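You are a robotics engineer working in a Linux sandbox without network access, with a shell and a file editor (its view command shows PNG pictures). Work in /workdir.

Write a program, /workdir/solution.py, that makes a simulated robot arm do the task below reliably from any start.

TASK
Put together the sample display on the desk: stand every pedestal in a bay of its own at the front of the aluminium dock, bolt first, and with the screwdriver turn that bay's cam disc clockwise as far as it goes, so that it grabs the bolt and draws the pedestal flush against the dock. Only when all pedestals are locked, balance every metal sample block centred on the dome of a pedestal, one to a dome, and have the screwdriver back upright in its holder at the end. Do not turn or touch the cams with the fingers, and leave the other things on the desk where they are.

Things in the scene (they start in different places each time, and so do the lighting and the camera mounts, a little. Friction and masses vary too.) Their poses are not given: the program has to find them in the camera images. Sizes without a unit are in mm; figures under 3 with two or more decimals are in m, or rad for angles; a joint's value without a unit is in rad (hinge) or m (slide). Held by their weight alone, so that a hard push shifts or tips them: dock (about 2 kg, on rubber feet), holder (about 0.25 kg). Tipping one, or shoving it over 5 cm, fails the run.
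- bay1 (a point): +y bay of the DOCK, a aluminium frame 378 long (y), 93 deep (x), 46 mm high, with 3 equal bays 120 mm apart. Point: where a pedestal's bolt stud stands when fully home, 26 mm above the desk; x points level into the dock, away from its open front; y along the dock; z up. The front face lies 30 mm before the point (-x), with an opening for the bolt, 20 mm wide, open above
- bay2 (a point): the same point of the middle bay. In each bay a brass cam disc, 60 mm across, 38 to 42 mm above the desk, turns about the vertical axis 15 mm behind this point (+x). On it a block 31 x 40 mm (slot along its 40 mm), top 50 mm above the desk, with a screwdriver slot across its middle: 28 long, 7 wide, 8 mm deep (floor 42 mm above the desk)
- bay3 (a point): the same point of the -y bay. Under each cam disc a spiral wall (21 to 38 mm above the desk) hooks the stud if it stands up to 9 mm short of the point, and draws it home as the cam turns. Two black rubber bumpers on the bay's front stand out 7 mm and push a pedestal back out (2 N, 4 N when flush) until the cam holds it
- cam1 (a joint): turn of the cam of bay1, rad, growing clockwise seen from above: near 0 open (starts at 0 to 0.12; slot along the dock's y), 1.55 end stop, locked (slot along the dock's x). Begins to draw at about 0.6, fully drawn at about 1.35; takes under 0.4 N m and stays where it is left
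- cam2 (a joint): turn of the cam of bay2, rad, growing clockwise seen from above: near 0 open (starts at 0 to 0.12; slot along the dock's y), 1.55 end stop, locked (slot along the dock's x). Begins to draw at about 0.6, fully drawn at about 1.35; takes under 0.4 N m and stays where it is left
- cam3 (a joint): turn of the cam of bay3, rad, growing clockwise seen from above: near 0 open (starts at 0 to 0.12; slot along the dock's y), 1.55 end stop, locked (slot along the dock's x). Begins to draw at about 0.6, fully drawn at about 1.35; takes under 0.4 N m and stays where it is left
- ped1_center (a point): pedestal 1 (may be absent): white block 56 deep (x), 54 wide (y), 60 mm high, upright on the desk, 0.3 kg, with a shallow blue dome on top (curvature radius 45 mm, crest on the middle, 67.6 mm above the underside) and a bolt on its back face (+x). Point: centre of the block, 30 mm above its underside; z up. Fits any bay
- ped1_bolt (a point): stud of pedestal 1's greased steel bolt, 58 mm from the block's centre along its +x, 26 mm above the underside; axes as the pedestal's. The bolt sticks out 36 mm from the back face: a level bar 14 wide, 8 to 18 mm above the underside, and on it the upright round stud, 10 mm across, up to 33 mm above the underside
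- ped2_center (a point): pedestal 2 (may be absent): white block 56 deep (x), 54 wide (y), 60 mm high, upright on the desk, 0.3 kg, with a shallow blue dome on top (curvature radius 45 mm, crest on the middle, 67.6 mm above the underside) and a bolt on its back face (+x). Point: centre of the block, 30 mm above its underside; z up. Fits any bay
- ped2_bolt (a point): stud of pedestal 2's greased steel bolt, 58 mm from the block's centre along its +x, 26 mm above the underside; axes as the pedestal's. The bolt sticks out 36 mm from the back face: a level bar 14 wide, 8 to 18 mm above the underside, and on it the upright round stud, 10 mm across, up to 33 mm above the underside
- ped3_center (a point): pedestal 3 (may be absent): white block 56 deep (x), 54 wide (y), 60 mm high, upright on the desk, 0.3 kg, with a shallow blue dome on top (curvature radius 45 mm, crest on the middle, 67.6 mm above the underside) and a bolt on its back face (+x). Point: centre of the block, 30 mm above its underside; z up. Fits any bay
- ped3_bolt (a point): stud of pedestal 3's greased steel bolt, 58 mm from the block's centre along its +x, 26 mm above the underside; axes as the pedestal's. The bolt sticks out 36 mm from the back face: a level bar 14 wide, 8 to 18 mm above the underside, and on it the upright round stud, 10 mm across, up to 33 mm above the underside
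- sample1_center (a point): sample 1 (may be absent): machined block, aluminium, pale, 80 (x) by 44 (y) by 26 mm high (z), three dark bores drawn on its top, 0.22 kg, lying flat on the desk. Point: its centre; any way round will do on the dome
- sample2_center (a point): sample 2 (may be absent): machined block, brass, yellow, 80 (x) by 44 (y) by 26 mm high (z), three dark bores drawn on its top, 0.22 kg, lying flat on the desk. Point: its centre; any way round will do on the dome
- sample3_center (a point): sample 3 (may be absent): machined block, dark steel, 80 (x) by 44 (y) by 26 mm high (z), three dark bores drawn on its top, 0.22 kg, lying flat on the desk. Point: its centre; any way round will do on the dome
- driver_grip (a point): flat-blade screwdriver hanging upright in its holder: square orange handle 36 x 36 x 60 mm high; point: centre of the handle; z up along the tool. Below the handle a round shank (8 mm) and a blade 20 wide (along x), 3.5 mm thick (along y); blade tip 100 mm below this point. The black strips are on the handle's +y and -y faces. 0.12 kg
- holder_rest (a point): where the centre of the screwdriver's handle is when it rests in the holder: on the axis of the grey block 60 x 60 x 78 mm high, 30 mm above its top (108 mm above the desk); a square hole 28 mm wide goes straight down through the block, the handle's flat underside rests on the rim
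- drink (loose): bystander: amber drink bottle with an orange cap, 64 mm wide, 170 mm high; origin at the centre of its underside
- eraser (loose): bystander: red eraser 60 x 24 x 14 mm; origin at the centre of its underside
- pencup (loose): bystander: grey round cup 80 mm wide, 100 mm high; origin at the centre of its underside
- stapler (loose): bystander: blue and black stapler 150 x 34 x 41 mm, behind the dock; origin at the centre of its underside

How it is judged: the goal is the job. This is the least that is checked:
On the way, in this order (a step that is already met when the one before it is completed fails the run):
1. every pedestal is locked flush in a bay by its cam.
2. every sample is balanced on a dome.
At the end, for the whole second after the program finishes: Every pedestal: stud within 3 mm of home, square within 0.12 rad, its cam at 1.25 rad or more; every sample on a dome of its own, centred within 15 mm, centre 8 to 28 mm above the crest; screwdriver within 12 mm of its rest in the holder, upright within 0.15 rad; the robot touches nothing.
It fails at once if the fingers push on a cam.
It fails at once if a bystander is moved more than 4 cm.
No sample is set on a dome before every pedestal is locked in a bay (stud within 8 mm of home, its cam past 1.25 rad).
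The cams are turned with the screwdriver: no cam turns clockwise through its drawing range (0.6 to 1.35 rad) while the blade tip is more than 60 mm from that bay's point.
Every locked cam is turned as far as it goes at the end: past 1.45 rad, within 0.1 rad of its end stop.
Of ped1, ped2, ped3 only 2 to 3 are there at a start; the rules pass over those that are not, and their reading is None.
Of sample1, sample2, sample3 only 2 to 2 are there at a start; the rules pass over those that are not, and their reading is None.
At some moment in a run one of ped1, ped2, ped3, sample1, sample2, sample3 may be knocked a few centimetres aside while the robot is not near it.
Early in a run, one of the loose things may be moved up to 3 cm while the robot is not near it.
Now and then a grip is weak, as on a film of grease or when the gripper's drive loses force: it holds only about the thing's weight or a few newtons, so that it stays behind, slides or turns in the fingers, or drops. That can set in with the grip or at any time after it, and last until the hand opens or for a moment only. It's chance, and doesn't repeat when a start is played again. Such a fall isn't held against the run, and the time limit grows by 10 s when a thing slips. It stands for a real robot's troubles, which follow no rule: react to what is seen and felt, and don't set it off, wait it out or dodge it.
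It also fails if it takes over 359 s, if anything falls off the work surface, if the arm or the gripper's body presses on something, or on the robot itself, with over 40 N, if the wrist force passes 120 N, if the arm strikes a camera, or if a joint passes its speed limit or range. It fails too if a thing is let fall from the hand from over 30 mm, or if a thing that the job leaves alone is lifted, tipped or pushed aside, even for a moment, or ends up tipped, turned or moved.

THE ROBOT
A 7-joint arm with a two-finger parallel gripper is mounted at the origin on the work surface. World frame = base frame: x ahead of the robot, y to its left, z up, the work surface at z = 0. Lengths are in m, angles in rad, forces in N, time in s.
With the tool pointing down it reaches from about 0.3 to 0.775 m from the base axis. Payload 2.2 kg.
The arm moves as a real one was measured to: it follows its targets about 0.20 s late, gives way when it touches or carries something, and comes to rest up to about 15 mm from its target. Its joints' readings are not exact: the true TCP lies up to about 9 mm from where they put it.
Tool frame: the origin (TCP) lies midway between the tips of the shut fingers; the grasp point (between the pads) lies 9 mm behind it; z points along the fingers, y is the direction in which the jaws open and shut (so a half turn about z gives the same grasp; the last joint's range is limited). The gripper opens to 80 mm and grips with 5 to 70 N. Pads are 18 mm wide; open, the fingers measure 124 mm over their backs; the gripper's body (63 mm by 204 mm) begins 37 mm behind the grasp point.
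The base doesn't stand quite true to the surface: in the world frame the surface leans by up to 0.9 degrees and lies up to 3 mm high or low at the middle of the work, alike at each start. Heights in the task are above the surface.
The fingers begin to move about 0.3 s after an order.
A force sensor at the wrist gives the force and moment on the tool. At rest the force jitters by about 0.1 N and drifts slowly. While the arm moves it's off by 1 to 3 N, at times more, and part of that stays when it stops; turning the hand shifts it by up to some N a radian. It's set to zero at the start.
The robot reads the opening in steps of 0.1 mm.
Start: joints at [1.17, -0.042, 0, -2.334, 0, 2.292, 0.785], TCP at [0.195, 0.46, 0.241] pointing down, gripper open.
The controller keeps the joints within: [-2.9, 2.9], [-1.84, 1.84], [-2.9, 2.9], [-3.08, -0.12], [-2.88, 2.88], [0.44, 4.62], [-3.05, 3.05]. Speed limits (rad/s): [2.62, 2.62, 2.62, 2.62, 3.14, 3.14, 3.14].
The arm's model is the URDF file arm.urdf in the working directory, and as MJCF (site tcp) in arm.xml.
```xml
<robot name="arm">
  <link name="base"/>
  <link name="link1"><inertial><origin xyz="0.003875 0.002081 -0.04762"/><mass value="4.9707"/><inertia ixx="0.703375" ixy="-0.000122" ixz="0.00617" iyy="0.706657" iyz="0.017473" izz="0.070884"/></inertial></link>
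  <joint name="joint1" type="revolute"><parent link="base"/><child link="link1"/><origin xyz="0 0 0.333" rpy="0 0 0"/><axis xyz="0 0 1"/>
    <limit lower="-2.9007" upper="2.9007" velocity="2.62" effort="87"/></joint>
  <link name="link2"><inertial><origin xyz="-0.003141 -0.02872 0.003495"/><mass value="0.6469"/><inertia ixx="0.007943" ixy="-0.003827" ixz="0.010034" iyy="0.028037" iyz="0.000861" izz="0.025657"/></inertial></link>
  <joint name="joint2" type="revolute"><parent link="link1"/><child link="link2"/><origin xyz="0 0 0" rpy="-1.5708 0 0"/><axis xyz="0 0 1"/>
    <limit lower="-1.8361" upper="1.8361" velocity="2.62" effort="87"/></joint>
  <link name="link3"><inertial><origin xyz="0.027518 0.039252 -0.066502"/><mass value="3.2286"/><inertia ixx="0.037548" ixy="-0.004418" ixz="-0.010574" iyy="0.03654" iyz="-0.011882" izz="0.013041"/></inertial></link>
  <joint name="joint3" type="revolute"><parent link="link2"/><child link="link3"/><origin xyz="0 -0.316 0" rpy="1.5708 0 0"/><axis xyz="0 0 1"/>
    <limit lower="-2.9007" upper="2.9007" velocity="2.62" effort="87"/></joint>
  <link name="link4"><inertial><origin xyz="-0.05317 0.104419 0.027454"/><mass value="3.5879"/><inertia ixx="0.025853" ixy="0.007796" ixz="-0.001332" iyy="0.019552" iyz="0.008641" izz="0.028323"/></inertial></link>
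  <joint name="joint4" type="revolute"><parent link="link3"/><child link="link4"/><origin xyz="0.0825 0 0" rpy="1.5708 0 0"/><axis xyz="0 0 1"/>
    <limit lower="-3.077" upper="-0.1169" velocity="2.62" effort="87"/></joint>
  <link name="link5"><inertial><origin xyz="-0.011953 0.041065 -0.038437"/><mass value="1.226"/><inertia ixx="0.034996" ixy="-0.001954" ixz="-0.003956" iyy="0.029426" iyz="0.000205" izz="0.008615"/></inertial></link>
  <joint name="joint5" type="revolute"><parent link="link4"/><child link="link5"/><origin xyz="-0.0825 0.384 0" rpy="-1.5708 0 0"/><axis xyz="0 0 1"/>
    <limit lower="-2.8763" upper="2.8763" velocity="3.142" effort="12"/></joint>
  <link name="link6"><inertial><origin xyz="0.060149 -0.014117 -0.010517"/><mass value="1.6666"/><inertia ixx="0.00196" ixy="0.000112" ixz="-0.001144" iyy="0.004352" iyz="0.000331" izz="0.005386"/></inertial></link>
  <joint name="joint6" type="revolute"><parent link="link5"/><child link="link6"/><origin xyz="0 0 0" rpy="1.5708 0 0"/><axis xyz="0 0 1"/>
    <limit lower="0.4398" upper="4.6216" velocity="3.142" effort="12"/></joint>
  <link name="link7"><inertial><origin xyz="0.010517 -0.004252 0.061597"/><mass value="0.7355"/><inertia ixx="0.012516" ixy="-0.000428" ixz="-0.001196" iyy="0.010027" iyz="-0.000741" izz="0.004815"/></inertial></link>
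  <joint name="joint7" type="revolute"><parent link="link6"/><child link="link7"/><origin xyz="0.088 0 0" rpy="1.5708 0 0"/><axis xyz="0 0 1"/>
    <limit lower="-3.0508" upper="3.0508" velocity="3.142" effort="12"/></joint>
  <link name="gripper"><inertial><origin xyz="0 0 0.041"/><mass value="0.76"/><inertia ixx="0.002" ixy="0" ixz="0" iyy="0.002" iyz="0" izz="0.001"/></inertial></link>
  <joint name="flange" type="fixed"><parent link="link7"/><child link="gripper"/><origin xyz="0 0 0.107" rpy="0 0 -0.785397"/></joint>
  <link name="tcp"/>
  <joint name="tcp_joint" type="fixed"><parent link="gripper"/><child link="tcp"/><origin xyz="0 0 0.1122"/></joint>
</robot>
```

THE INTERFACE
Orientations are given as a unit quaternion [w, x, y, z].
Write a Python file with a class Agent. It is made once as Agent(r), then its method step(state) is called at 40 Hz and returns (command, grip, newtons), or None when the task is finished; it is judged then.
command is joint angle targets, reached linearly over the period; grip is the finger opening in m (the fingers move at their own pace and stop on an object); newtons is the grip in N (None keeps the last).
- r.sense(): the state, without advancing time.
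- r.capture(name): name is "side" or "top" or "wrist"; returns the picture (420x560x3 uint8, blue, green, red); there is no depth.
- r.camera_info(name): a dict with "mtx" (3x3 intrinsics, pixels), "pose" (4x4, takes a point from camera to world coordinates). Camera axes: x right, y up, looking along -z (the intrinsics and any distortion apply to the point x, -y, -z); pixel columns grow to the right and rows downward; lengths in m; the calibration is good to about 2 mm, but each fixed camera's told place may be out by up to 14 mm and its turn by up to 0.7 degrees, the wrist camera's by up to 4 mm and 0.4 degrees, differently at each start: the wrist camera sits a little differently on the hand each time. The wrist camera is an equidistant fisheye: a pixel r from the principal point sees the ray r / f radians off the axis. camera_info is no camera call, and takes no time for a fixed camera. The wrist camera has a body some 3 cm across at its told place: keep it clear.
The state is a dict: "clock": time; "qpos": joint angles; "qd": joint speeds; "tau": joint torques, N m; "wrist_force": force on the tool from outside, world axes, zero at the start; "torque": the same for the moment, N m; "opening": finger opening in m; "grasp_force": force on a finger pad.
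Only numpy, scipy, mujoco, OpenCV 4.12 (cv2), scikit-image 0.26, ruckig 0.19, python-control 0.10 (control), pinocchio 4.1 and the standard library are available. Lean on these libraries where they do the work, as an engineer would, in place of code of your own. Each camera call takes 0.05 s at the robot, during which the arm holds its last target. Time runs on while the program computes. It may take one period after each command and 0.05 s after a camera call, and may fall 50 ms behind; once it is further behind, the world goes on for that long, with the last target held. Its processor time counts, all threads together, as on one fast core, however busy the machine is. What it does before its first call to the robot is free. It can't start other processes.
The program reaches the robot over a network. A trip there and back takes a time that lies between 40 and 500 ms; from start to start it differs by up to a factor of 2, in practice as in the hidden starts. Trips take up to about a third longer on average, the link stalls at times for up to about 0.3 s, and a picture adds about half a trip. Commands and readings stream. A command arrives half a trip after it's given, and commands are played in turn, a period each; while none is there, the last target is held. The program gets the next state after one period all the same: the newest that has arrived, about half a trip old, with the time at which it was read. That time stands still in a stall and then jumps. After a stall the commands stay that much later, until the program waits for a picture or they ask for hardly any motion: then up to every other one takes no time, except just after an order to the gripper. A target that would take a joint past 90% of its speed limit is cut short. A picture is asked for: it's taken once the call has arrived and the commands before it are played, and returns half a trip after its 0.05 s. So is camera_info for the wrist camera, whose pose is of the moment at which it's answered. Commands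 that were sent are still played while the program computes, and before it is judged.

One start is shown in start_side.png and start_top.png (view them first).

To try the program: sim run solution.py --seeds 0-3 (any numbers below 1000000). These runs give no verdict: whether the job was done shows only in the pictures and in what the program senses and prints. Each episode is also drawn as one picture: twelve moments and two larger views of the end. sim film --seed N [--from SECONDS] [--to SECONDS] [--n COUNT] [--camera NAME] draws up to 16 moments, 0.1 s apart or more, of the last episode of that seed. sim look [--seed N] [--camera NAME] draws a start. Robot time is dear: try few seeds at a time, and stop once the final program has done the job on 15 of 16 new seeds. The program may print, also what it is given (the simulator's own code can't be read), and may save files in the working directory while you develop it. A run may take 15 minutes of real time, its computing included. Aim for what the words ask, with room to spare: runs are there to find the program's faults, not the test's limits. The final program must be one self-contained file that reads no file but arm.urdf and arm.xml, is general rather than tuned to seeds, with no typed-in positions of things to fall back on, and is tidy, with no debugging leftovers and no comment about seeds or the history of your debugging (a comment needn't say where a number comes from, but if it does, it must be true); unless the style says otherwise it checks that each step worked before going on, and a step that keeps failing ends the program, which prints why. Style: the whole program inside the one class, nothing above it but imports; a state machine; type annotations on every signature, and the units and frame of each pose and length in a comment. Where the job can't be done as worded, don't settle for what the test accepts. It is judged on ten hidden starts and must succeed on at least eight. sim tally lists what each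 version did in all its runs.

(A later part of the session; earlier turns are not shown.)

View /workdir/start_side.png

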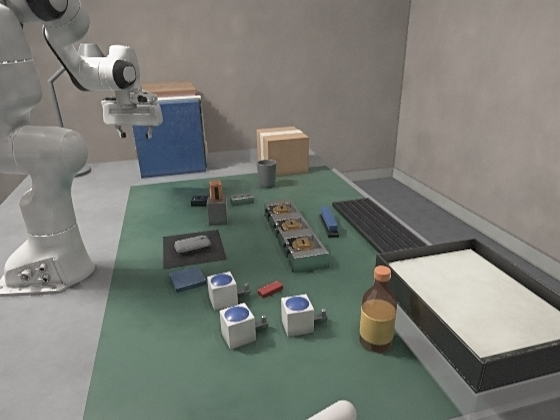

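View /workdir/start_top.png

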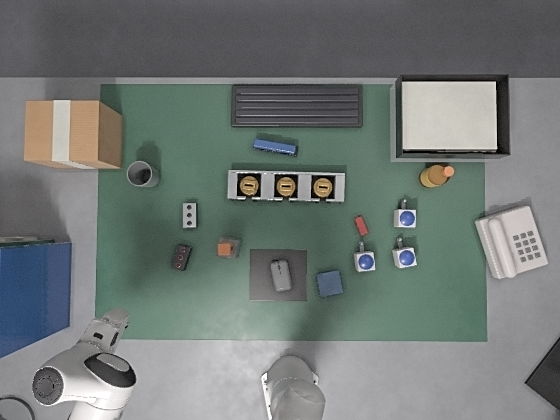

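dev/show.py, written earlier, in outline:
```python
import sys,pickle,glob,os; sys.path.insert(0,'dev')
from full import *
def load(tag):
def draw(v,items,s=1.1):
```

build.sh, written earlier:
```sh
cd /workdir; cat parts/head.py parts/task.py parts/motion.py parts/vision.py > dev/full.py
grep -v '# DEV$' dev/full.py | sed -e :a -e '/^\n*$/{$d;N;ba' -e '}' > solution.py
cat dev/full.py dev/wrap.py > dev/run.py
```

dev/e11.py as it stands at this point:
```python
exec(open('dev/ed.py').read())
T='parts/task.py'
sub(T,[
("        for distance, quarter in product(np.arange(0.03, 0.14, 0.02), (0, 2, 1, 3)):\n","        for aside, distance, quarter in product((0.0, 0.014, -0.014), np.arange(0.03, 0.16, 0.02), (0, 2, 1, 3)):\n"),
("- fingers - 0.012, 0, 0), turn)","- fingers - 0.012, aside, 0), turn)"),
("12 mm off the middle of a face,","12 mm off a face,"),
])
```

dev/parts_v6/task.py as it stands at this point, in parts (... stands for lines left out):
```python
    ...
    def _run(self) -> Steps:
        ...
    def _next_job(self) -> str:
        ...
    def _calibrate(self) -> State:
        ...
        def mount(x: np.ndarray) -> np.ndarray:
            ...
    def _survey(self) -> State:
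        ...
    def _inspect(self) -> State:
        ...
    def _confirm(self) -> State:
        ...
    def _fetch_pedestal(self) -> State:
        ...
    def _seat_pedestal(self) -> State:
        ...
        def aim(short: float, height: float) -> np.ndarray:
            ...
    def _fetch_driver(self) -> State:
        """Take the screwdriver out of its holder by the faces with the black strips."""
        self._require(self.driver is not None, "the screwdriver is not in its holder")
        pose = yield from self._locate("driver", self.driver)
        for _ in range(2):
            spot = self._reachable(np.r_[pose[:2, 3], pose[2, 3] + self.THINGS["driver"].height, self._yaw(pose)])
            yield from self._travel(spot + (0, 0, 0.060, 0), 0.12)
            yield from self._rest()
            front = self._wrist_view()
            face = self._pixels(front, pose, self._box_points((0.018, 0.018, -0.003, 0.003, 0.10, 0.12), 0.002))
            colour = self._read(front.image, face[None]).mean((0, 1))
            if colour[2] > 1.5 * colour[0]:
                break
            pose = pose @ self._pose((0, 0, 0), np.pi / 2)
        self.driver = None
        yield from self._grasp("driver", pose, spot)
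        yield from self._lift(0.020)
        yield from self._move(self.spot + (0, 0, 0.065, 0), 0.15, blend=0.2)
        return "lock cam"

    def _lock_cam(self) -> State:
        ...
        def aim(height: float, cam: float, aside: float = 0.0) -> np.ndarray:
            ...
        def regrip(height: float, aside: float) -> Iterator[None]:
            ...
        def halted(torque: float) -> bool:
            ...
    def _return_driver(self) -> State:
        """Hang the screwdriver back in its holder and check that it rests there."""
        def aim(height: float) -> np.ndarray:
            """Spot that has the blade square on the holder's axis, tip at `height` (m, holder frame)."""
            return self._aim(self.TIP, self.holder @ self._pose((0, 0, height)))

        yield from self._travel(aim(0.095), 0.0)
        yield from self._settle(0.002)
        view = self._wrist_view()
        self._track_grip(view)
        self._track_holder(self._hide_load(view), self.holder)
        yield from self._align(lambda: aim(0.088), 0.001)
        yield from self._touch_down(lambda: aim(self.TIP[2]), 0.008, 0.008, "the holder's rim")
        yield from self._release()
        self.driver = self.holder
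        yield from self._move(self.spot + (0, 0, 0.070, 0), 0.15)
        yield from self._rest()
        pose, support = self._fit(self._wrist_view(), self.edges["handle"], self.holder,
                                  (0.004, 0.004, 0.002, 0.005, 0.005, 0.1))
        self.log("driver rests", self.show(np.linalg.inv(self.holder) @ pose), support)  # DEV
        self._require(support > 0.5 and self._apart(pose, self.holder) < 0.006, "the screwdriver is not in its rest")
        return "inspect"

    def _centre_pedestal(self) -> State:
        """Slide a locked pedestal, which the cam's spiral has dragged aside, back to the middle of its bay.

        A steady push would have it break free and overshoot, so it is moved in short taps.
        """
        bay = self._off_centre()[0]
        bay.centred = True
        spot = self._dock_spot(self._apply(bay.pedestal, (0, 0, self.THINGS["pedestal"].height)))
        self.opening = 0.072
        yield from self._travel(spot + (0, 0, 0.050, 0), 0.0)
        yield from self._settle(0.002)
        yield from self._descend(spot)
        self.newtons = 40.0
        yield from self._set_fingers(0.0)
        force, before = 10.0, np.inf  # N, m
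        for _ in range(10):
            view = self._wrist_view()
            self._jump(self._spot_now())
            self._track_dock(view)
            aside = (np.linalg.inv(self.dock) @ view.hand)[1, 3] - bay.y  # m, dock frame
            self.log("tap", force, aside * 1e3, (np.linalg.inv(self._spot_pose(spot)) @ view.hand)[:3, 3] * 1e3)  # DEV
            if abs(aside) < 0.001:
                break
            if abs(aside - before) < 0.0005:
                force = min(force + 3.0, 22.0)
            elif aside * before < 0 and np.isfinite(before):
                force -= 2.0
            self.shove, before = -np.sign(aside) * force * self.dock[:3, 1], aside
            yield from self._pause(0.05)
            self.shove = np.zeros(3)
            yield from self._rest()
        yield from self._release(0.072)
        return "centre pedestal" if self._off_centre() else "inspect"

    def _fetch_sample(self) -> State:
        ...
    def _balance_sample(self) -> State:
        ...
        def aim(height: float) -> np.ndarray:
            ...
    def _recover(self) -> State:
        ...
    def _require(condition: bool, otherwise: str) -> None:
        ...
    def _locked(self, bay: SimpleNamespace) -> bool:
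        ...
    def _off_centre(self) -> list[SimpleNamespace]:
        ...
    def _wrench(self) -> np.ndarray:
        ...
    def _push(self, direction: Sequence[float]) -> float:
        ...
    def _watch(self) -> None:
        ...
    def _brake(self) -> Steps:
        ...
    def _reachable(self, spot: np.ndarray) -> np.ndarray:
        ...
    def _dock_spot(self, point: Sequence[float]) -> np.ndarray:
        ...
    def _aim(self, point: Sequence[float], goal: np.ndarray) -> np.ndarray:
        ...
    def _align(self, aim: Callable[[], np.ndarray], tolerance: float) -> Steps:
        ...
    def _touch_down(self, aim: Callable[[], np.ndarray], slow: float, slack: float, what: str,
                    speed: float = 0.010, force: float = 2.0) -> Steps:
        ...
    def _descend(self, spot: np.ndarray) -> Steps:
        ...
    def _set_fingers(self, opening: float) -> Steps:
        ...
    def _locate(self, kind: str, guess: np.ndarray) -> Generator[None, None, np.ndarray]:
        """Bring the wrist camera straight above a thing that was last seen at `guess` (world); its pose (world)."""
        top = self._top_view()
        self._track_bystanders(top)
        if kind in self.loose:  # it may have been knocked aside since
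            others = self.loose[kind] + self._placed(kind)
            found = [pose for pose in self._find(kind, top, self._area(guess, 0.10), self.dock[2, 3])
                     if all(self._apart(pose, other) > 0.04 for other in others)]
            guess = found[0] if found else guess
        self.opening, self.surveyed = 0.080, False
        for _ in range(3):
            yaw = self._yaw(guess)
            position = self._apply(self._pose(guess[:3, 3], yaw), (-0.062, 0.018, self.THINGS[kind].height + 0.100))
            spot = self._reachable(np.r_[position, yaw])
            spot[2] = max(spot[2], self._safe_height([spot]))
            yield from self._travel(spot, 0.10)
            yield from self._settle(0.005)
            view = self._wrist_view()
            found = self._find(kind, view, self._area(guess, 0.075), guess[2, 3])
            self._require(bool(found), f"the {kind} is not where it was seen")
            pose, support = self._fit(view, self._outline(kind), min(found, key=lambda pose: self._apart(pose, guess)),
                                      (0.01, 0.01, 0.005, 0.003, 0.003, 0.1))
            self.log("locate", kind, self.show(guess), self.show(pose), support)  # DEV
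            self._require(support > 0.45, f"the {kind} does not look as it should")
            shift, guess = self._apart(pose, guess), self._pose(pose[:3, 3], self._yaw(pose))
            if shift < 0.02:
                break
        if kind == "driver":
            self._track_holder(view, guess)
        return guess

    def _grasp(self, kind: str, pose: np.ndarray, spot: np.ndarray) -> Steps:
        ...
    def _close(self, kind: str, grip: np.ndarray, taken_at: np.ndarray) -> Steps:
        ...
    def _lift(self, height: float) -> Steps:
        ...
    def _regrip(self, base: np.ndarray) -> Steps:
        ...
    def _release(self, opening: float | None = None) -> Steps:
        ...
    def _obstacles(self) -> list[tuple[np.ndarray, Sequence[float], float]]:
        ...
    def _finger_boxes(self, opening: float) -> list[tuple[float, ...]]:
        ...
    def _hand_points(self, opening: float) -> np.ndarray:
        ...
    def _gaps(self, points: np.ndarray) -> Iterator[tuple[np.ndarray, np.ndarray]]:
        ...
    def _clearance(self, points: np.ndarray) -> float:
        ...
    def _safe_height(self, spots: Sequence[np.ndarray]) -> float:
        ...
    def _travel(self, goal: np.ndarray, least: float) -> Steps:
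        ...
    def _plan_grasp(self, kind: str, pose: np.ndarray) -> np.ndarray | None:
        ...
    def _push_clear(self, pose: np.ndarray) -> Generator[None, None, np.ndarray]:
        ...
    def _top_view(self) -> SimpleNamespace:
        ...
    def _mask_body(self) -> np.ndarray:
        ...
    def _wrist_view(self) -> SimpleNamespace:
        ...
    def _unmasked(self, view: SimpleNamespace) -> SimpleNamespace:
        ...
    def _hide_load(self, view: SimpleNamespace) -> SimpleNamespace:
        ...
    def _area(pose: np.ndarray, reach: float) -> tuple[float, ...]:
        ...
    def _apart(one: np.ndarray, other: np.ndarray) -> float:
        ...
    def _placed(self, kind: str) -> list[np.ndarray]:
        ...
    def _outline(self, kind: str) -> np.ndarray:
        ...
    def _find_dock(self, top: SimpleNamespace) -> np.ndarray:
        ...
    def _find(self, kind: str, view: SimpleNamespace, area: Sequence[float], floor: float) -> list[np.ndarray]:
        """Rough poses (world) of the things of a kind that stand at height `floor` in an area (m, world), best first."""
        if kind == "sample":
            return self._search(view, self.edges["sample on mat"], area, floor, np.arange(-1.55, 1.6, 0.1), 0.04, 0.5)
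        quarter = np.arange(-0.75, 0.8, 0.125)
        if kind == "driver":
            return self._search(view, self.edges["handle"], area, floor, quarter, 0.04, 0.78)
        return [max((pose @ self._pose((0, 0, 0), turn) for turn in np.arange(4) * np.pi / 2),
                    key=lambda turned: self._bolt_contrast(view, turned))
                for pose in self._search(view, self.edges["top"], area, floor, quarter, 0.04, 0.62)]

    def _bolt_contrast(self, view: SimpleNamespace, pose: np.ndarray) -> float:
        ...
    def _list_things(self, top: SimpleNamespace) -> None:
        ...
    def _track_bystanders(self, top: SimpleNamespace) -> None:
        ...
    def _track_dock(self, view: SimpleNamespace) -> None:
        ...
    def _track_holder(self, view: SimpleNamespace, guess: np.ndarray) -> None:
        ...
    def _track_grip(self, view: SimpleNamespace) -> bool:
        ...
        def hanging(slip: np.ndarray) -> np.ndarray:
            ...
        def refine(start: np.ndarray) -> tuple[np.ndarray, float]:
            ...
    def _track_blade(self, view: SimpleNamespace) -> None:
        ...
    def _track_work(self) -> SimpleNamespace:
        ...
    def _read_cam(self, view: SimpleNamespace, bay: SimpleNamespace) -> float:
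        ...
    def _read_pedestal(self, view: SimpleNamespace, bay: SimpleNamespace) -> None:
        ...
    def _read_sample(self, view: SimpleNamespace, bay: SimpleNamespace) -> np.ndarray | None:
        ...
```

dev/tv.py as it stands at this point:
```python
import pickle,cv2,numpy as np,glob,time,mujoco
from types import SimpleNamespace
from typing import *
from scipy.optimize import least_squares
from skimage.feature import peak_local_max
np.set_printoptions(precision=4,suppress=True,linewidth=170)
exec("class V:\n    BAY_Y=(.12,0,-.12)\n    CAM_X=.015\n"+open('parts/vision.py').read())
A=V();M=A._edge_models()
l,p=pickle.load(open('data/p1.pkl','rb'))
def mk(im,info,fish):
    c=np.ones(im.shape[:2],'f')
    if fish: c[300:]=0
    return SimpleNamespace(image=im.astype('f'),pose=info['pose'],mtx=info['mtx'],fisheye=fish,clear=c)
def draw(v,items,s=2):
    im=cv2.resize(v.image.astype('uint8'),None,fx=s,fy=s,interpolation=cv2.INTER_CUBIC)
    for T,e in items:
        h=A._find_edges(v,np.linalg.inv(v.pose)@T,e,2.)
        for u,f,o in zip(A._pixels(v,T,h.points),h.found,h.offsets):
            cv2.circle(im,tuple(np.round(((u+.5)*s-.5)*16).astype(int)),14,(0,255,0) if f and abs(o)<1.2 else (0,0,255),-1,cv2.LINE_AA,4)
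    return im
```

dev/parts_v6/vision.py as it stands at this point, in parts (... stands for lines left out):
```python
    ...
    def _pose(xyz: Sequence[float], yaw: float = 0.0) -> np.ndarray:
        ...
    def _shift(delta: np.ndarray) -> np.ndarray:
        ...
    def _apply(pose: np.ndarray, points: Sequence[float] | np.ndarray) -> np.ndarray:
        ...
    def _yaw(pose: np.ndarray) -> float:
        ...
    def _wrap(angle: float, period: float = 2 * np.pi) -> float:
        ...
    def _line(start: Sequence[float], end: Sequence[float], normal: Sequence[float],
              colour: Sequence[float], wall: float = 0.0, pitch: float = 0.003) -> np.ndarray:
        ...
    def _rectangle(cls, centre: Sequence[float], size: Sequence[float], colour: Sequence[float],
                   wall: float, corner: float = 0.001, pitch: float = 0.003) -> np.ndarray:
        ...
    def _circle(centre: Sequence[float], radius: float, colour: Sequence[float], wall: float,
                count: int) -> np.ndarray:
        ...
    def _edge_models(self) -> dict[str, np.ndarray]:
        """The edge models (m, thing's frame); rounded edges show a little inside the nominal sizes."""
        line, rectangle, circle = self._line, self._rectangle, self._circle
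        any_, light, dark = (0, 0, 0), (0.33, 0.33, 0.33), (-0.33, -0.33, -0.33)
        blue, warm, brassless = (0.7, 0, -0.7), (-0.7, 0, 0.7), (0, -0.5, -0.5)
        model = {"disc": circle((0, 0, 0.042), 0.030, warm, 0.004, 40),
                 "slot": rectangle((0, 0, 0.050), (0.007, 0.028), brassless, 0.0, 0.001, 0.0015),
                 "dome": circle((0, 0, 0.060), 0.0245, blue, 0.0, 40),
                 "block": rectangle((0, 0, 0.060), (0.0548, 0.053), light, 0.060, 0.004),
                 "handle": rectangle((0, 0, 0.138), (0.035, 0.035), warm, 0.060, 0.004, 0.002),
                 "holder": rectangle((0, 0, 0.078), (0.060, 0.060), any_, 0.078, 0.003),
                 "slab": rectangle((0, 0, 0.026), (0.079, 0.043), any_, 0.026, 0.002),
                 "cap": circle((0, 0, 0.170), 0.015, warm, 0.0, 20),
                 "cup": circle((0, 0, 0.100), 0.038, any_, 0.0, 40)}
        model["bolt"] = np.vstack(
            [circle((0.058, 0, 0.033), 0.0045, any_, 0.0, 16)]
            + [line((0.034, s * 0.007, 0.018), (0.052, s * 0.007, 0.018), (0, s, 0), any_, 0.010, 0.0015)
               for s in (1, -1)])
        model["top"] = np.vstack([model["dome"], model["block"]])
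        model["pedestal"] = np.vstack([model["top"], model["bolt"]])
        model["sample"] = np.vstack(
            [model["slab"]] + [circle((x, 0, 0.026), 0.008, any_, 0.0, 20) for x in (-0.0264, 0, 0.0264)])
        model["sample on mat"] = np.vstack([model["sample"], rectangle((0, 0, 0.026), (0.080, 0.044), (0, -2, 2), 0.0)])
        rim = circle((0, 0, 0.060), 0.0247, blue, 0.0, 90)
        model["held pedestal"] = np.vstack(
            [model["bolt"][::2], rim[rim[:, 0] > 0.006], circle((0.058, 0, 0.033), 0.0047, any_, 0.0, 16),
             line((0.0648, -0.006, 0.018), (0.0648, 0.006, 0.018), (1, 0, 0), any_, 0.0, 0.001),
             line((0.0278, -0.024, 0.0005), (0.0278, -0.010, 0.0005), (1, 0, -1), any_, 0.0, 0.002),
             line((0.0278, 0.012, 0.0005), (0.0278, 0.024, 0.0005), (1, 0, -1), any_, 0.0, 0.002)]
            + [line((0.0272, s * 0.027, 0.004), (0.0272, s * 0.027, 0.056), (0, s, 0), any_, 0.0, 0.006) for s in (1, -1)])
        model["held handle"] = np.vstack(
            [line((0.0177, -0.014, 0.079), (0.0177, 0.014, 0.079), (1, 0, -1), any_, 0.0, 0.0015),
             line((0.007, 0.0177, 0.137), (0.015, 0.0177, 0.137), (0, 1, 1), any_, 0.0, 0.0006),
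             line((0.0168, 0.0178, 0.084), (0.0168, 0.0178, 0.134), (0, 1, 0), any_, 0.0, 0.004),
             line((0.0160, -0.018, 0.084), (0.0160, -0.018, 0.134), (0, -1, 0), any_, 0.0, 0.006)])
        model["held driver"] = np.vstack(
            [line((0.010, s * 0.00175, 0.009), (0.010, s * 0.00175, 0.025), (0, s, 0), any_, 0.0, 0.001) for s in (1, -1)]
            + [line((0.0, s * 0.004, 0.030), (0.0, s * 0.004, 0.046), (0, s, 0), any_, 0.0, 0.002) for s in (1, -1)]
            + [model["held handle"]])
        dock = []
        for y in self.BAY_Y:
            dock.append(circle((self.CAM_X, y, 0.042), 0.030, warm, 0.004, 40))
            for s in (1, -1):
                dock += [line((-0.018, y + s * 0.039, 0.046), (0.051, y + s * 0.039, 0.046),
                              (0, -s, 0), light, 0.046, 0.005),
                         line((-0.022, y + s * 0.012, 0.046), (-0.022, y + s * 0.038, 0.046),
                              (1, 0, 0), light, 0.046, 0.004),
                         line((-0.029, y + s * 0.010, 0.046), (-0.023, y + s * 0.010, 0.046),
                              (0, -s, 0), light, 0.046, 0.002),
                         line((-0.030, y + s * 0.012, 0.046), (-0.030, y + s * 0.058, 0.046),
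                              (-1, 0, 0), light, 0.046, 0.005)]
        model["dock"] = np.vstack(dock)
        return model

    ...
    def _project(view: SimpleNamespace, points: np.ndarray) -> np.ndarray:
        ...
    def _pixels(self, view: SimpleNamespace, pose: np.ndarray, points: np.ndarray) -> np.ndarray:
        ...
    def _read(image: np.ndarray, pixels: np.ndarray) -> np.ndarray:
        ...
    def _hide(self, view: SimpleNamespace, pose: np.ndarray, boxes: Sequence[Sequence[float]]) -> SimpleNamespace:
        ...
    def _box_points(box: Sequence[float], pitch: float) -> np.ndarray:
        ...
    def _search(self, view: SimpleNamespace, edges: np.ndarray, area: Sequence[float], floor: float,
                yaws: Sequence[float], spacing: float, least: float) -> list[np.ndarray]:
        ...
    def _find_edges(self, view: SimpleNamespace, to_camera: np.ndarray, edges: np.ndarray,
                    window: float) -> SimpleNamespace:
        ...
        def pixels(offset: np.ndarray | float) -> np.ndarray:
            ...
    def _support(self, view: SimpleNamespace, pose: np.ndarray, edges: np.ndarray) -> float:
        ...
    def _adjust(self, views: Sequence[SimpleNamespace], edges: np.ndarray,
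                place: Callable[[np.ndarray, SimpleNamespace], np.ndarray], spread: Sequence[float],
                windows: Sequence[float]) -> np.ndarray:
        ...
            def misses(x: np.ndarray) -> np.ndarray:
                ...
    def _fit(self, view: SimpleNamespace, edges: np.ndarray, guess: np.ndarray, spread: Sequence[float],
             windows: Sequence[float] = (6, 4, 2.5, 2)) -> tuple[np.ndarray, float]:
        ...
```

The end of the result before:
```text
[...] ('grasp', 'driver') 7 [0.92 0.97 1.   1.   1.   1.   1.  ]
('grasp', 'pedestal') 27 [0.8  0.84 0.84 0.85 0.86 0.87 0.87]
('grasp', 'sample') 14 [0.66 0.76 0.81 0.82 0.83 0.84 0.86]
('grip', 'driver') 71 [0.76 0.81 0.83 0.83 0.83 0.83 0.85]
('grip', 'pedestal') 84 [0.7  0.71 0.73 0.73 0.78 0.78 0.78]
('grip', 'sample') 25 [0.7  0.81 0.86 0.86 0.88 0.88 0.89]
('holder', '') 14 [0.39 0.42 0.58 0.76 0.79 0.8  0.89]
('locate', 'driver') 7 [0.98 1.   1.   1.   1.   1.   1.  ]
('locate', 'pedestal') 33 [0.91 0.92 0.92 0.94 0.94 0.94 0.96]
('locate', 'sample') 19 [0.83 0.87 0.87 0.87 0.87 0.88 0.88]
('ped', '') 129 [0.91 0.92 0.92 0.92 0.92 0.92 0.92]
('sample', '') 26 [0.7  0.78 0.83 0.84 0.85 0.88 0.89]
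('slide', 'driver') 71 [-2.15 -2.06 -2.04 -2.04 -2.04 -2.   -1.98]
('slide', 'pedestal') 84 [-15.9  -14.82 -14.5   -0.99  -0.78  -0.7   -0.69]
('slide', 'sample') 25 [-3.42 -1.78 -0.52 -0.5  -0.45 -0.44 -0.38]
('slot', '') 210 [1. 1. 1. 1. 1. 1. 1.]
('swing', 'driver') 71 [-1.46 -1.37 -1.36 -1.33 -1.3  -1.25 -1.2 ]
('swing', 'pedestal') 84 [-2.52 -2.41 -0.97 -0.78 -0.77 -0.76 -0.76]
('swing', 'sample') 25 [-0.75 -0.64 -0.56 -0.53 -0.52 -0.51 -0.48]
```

```bash
cd /workdir; for t in 440 438 427; do awk '/centre pedestal/{p=1} /fetch sample/{if(p)q=1} p&&!q' data/085058_$t.log | grep -E "tap|ped \[" | cut -c1-120; tail -16 data/085058_$t.log | grep -E "ped \[|sample \["; grep -E "holder \[|slot's floor|driver rests" data/085058_$t.log | cut -c1-150; echo; done; grep -H "holder \[" data/*.log | awk '$NF<0.6'
```

```text
    181.6 [v54] tap 10.0 1.362 [0.014 0.015 0.381]
    182.3 [v55] tap 10.0 -0.337 [ 0.213 -1.587  0.333]
    188.7 [v56] tap 10.0 2.718 [ 0.999 -0.749 -0.833]
    189.4 [v57] tap 10.0 2.084 [ 1.005 -1.491 -0.837]
    190.2 [v58] tap 10.0 1.408 [ 0.98  -2.092 -0.852]
    190.9 [v59] tap 10.0 -0.254 [ 0.924 -3.788 -0.807]
    197.5 [v60] tap 10.0 2.88 [ 0.61  -0.782 -0.396]
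    198.4 [v61] tap 10.0 1.388 [ 0.494 -2.438 -0.361]
    199.2 [v62] tap 10.0 -0.803 [ 0.319 -4.682 -0.382]
    202.5 [v63] ped [-0.408  0.292 -0.115] 0.0 0.97
    202.5 [v63] ped [-0.359 -0.211 -0.025] 0.0 0.99
    202.5 [v63] ped [-0.396 -1.757 -0.024] 0.0 0.93
    245.4 [v77] sample [ 2.7  1.   2.  -0.8  1.7 -0.3] 0.925
    245.4 [v77] sample [ 0.8 -0.6 -0.2 -1.3 -0.4  1.1] 0.948
    248.7 [v78] ped [-0.373  0.122 -0.1  ] 0.0 0.97
    248.7 [v78] sample [ 2.7  1.   2.  -0.6  1.7 -0.3] 0.91
    248.7 [v78] sample [ 0.9 -0.4 -0.2 -1.1 -0.6  1.4] 0.94
    109.6 [v37] holder [406.5 175.6   8.2  -0.   -0.   -7.4] 0.764
    125.3 [v43] touch the slot's floor True [ 0.7   -0.629  0.888 -1.858] [-0.374  0.253  2.412  0.015  0.15   0.003]
    140.8 [v46] touch the slot's floor True [ 0.219  0.374  0.927 -1.076] [-0.233 -0.074  2.153 -0.012  0.131  0.003]
    156.5 [v49] touch the slot's floor True [0.237 0.33  1.033 1.404] [-0.816 -0.059  3.001  0.008  0.205  0.002]
    167.7 [v51] holder [408.1 176.    7.6  -0.    0.   -7.3] 0.939
    174.6 [v52] driver rests [ 1.8 -0.2  0.2  0.   0.   0.1] 1.0

    155.1 [v48] tap 10.0 1.16 [0.003 0.641 0.161]
    155.8 [v49] tap 10.0 -0.783 [ 0.12  -1.251  0.145]
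    161.1 [v50] tap 10.0 2.988 [ 1.029 -0.344 -0.402]
    161.8 [v51] tap 10.0 0.896 [ 0.896 -2.342 -0.333]
    167.1 [v52] tap 10.0 3.159 [ 0.247 -0.818 -0.092]
    167.7 [v53] tap 10.0 1.077 [-0.106 -3.141  0.067]
    168.4 [v54] tap 10.0 -0.374 [-0.075 -4.616  0.304]
    171.6 [v55] ped [ 0.01  -1.349 -0.017] 0.0 0.93
    171.6 [v55] ped [0.041 0.79  0.01 ] 0.0 0.92
    171.6 [v55] ped [-0.418 -0.753 -0.02 ] 0.0 0.96
    215.4 [v69] sample [ 0.7 -0.1 -1.8  0.3  1.2 -0.2] 0.776
    215.4 [v69] sample [ 0.   0.7 -0.3  2.9 -0.  -0.9] 0.985
    218.7 [v70] ped [-0.02  -1.578 -0.01 ] 0.0 0.92
    218.7 [v70] sample [ 1.  -0.4 -1.5  0.1  0.8 -0.3] 0.701
    218.7 [v70] sample [-0.   0.4 -0.7  2.6 -0.5 -0.3] 0.948
     83.8 [v31] holder [421.  219.2   6.9  -0.   -0.    7.3] 0.918
    100.7 [v37] touch the slot's floor True [ 0.482 -0.094  2.674 -0.841] [-0.219  0.127  2.11   0.009  0.107 -0.001]
    115.2 [v40] touch the slot's floor True [ 1.268 -0.007  2.686  0.069] [-0.558  0.105  2.008 -0.002  0.113  0.003]
    130.1 [v43] touch the slot's floor True [ 0.282 -0.456  2.063 -1.419] [-0.534 -0.018  2.249 -0.03   0.121  0.001]
    141.0 [v45] holder [421.5 219.8   6.6   0.   -0.    7.7] 0.969
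    148.3 [v46] driver rests [ 1.1 -1.2 -0.5  0.   0.   0.1] 1.0

    151.2 [v46] tap 10.0 2.053 [-0.171  0.399  0.271]
    151.8 [v47] tap 10.0 0.129 [-0.006 -1.461  0.2  ]
    157.2 [v48] tap 10.0 3.083 [ 0.761 -0.288  0.203]
    157.8 [v49] tap 10.0 2.374 [ 0.802 -0.956  0.188]
    158.4 [v50] tap 10.0 1.851 [ 0.816 -1.491  0.22 ]
    159.0 [v51] tap 10.0 0.833 [ 0.772 -2.464  0.212]
    164.2 [v52] tap 10.0 3.575 [ 0.706 -0.588 -0.134]
    164.8 [v53] tap 10.0 2.589 [ 0.671 -1.892 -0.138]
    165.4 [v54] tap 10.0 1.023 [ 0.614 -3.603 -0.152]
    166.0 [v55] tap 10.0 -0.826 [ 0.623 -5.506 -0.088]
    169.0 [v56] ped [-0.035 -0.437 -0.005] 0.0 0.93
    169.0 [v56] ped [ 0.064  0.673 -0.044] 0.0 1.0
    169.0 [v56] ped [-0.056 -1.494 -0.059] 0.0 0.99
    209.5 [v70] sample [2.7 0.4 1.  0.1 1.4 0.5] 0.933
    209.5 [v70] sample [ 1.  -0.2 -1.   1.4  0.3  0.9] 0.978
    212.8 [v71] ped [-0.113 -0.429 -0.012] 0.0 0.99
    212.8 [v71] sample [2.2 0.8 0.6 1.  1.4 0.4] 0.94
    212.8 [v71] sample [ 0.9 -0.  -1.   1.5  0.3  0.7] 0.985
     80.6 [v29] holder [395.  177.6   7.1   0.   -0.  -11.8] 0.39
     95.5 [v35] touch the slot's floor True [ 1.285 -0.244  0.773  0.154] [-0.301  0.148  2.004  0.014  0.112  0.003]
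    110.3 [v38] touch the slot's floor True [ 0.442  0.467  0.94  -0.91 ] [-0.417  0.163  2.338 -0.01   0.104 -0.005]
    126.1 [v41] touch the slot's floor True [-0.157  0.113  0.436 -1.751] [-0.379 -0.056  2.181  0.017  0.114 -0.007]
    137.9 [v43] holder [397.  182.4   7.9  -0.    0.  -11.8] 0.947
    144.4 [v44] driver rests [ 1.6 -1.  -0.7  0.   0.   0.2] 1.0

data/083502_443.log:     81.3 [v29] holder [398.5 174.    5.5   0.   -0.   -8.9] 0.581
data/083502_443.log:    132.9 [v43] holder [398.5 170.    4.1   0.   -0.  -11.8] 0.424
data/085058_427.log:     80.6 [v29] holder [395.  177.6   7.1   0.   -0.  -11.8] 0.39
```

```bash
cd /workdir; grep -E "locate driver|holder|driver rests" data/083502_443.log data/085058_427.log | cut -c1-200; cat > dev/t5.py <<'EOF'
import sys; sys.path.insert(0,'dev')
from show import *
ims=[]
for tag,ids in (('083502_443',(29,43)),('085058_427',(29,43))):
    V,F,_=load(tag)
    ims+=[draw(V[i],[(f[2],f[1],f[4]) for f in F if f[0]==i],1.7) for i in ids]
tile(ims,2)
EOF
python dev/t5.py
```

View /workdir/m1.png

```text
data/083502_443.log:     81.3 [v29] locate driver [402.  176.    5.4   0.    0.  -28.6] [400.7 180.1   6.4  -0.   -0.  -25.7] 0.981
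data/083502_443.log:     81.3 [v29] holder [398.5 174.    5.5   0.   -0.   -8.9] 0.581
data/083502_443.log:    132.9 [v43] holder [398.5 170.    4.1   0.   -0.  -11.8] 0.424
data/083502_443.log:    137.5 [v43] touch the holder's rim True [ 0.359  0.671  0.343 -0.123] [-0.475 -0.329  2.042 -0.088  0.145 -0.004]
data/083502_443.log:    139.7 [v44] driver rests [-2.6  1.4 -5.8 -0.  -0.2  0.1] 0.974
data/085058_427.log:     80.6 [v29] locate driver [398.  178.    8.4   0.    0.  -14.3] [396.8 181.2   7.2  -0.   -0.  -15.4] 1.0
data/085058_427.log:     80.6 [v29] holder [395.  177.6   7.1   0.   -0.  -11.8] 0.39
data/085058_427.log:    137.9 [v43] holder [397.  182.4   7.9  -0.    0.  -11.8] 0.947
data/085058_427.log:    142.3 [v43] touch the holder's rim True [ 0.339 -0.188  0.899  1.756] [-0.341 -0.121  2.091 -0.088  0.153  0.003]
data/085058_427.log:    144.4 [v44] driver rests [ 1.6 -1.  -0.7  0.   0.   0.2] 1.0
```

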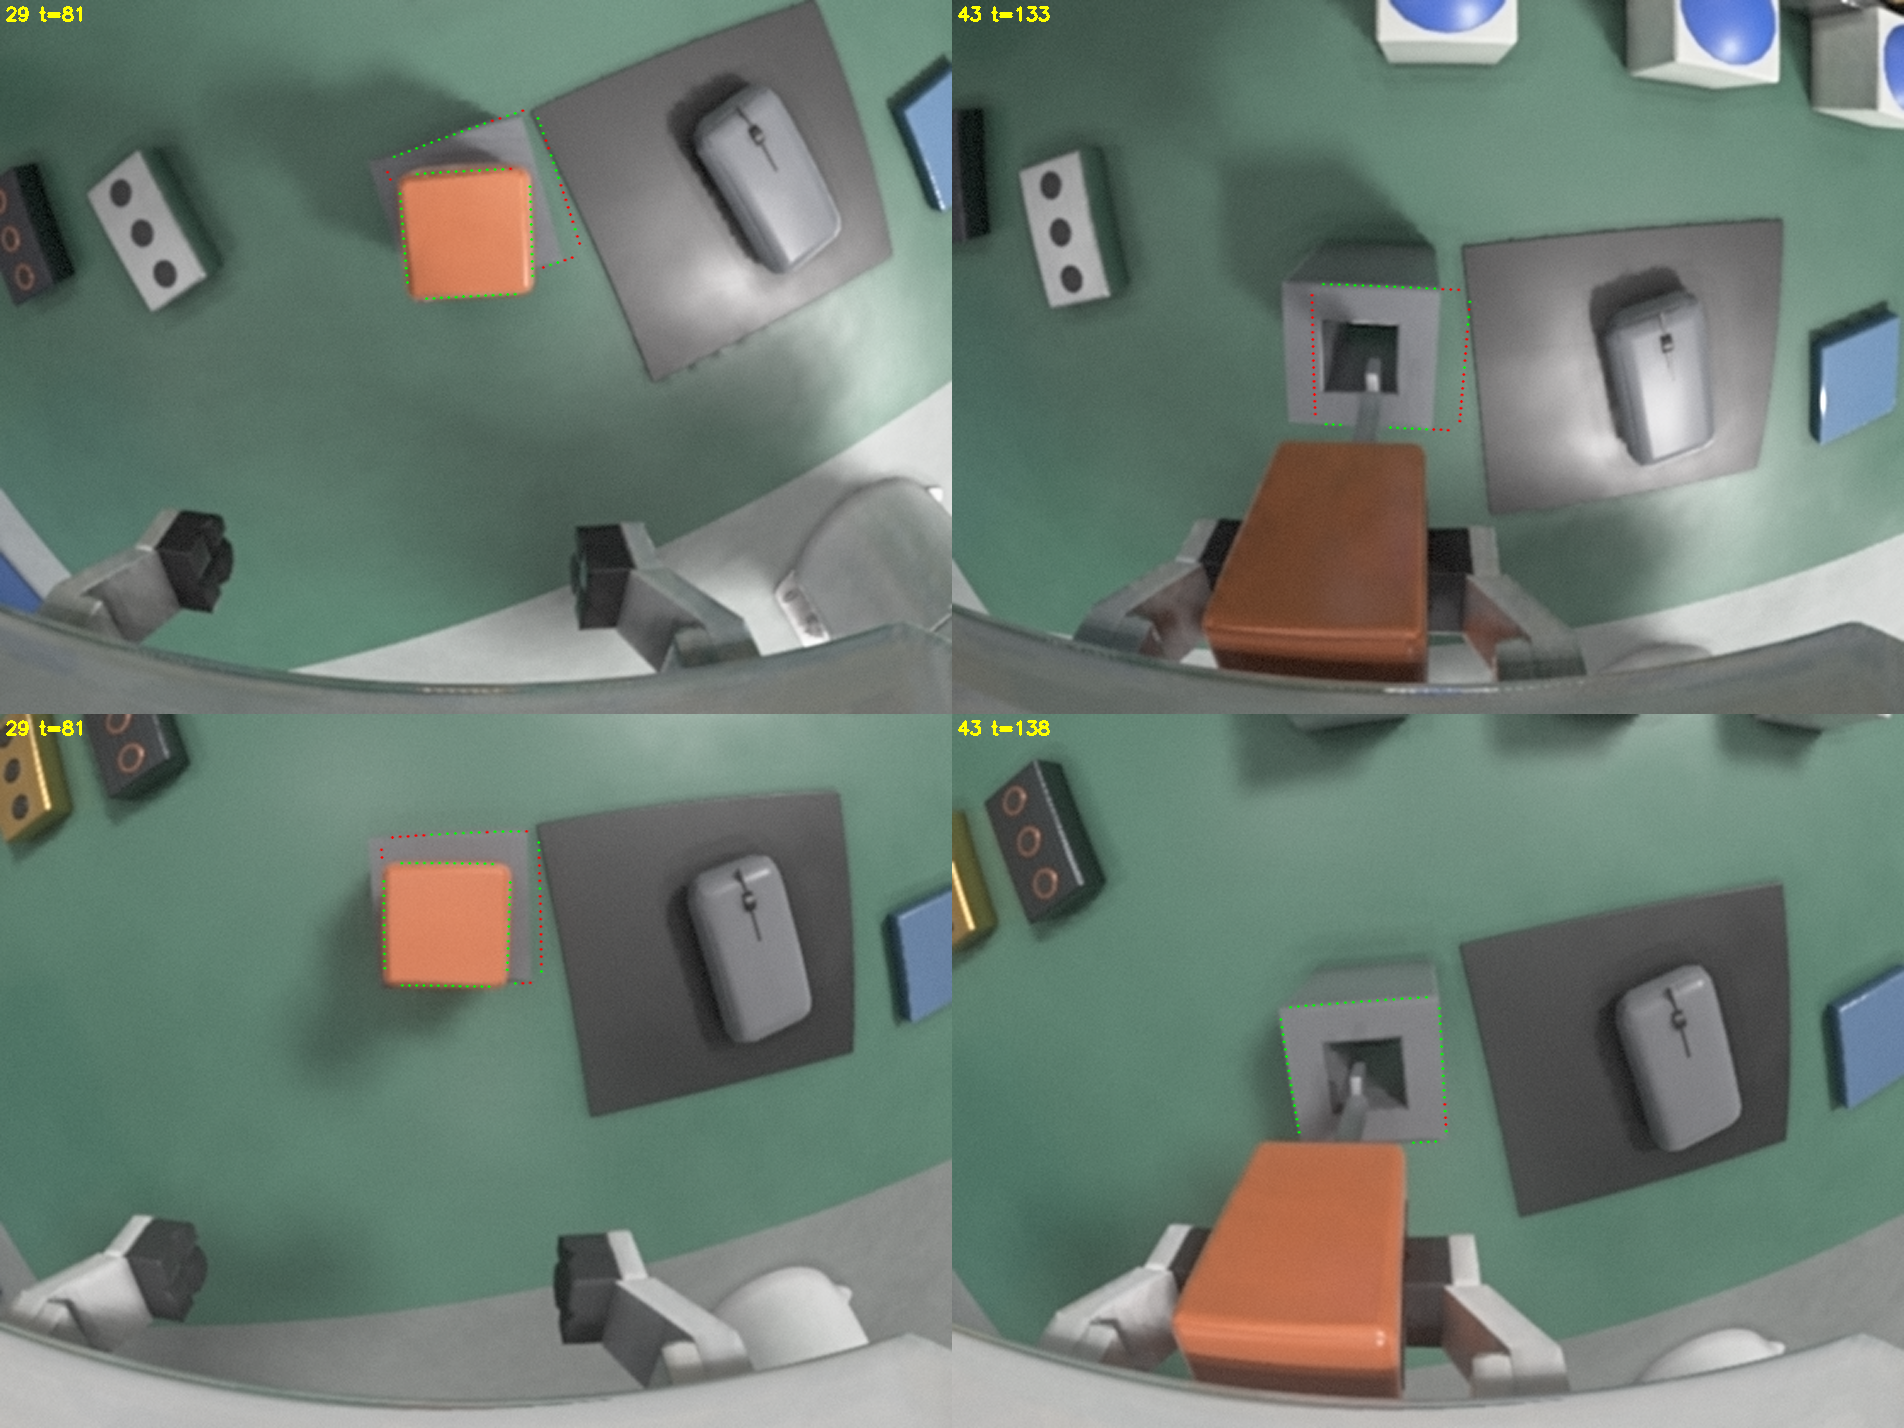

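```bash
cd /workdir; python - <<'EOF'
exec(open('dev/ed.py').read())
T='parts/task.py'
swap(T,'_track_holder','''
    def _track_holder(self, view: SimpleNamespace) -> None:
        """Measure the empty holder near where the screwdriver was taken from; that may have hung turned in it."""
        fits = [self._fit(view, self.edges["holder"], self.holder @ self._pose((0, 0, 0), turn),
                          (0.002, 0.002, 0.001, 0.003, 0.003, 0.1), (5, 3, 2)) for turn in np.arange(-0.6, 0.7, 0.2)]
        pose, support = max(fits, key=lambda fit: fit[1])
        self.log("holder", self.show(np.linalg.inv(self.holder) @ pose), support)  # DEV
        if support > 0.6:
            self.holder = pose
''')
sub(T,[('''        if kind == "driver":
            self._track_holder(view, guess)
''',''),
('''        pose = yield from self._locate("driver", self.driver)
''','''        self.holder = pose = yield from self._locate("driver", self.driver)
'''),
("self._track_holder(self._hide_load(view), self.holder)","self._track_holder(self._hide_load(view))"),
("if abs(aside) < 0.001:","if abs(aside) < 0.0013:")])
sub('parts/vision.py',[('''"holder": rectangle((0, 0, 0.078), (0.060, 0.060), any_, 0.078, 0.003),
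''','''"holder": np.vstack([rectangle((0, 0, 0.078), (0.060, 0.060), any_, 0.078, 0.003),
                                      rectangle((0, 0, 0.078), (0.028, 0.028), any_, 0.0, 0.002, 0.002)]),
''')])
EOF
sh build.sh; cat > dev/t5.py <<'EOF'
import sys,re,time; sys.path.insert(0,'dev')
from show import *
np.set_printoptions(precision=1,suppress=True)
A.log=lambda *a:print(*a); A.show=lambda T:np.r_[T[:3,3]*1e3,A._yaw(T)*57.3]
for f in sorted(glob.glob('data/08*.log')):
    s=open(f).read(); m=re.findall(r'\[v(\d+)\] holder',s)
    if len(m)<2: continue
    V,F,_=load(f[5:-4]); d=[x for x in F if x[0]==int(m[0])][0][2]
    x=[x for x in F if x[0]==int(m[1])][-1]; v=V[int(m[1])]; v.clear=np.unpackbits(x[4]).reshape(420,560).astype('f')
    A.holder=A._pose(d[:3,3],A._yaw(d)); t=time.time(); A._track_holder(v); print(f,round(time.time()-t,2))
EOF
python dev/t5.py
```

```text
holder [-0.6  0.4  0.4 -1.9] 0.6666666666666666
data/083500_427.log 0.09
holder [0.4 0.7 0.6 1.9] 0.7358490566037735
data/083502_440.log 0.08
holder [ 0.4  1.  -0.6 13.5] 0.8018867924528302
data/083502_443.log 0.08
holder [0.3 1.1 0.2 4.3] 0.7281553398058253
data/085058_420.log 0.08
holder [0.3 1.1 0.5 4.5] 0.6631578947368421
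data/085058_427.log 0.09
holder [ 0.2  1.2 -0.  14.6] 0.7714285714285715
data/085058_438.log 0.08
holder [0.3 0.6 0.3 2.2] 0.6509433962264151
data/085058_440.log 0.09
```

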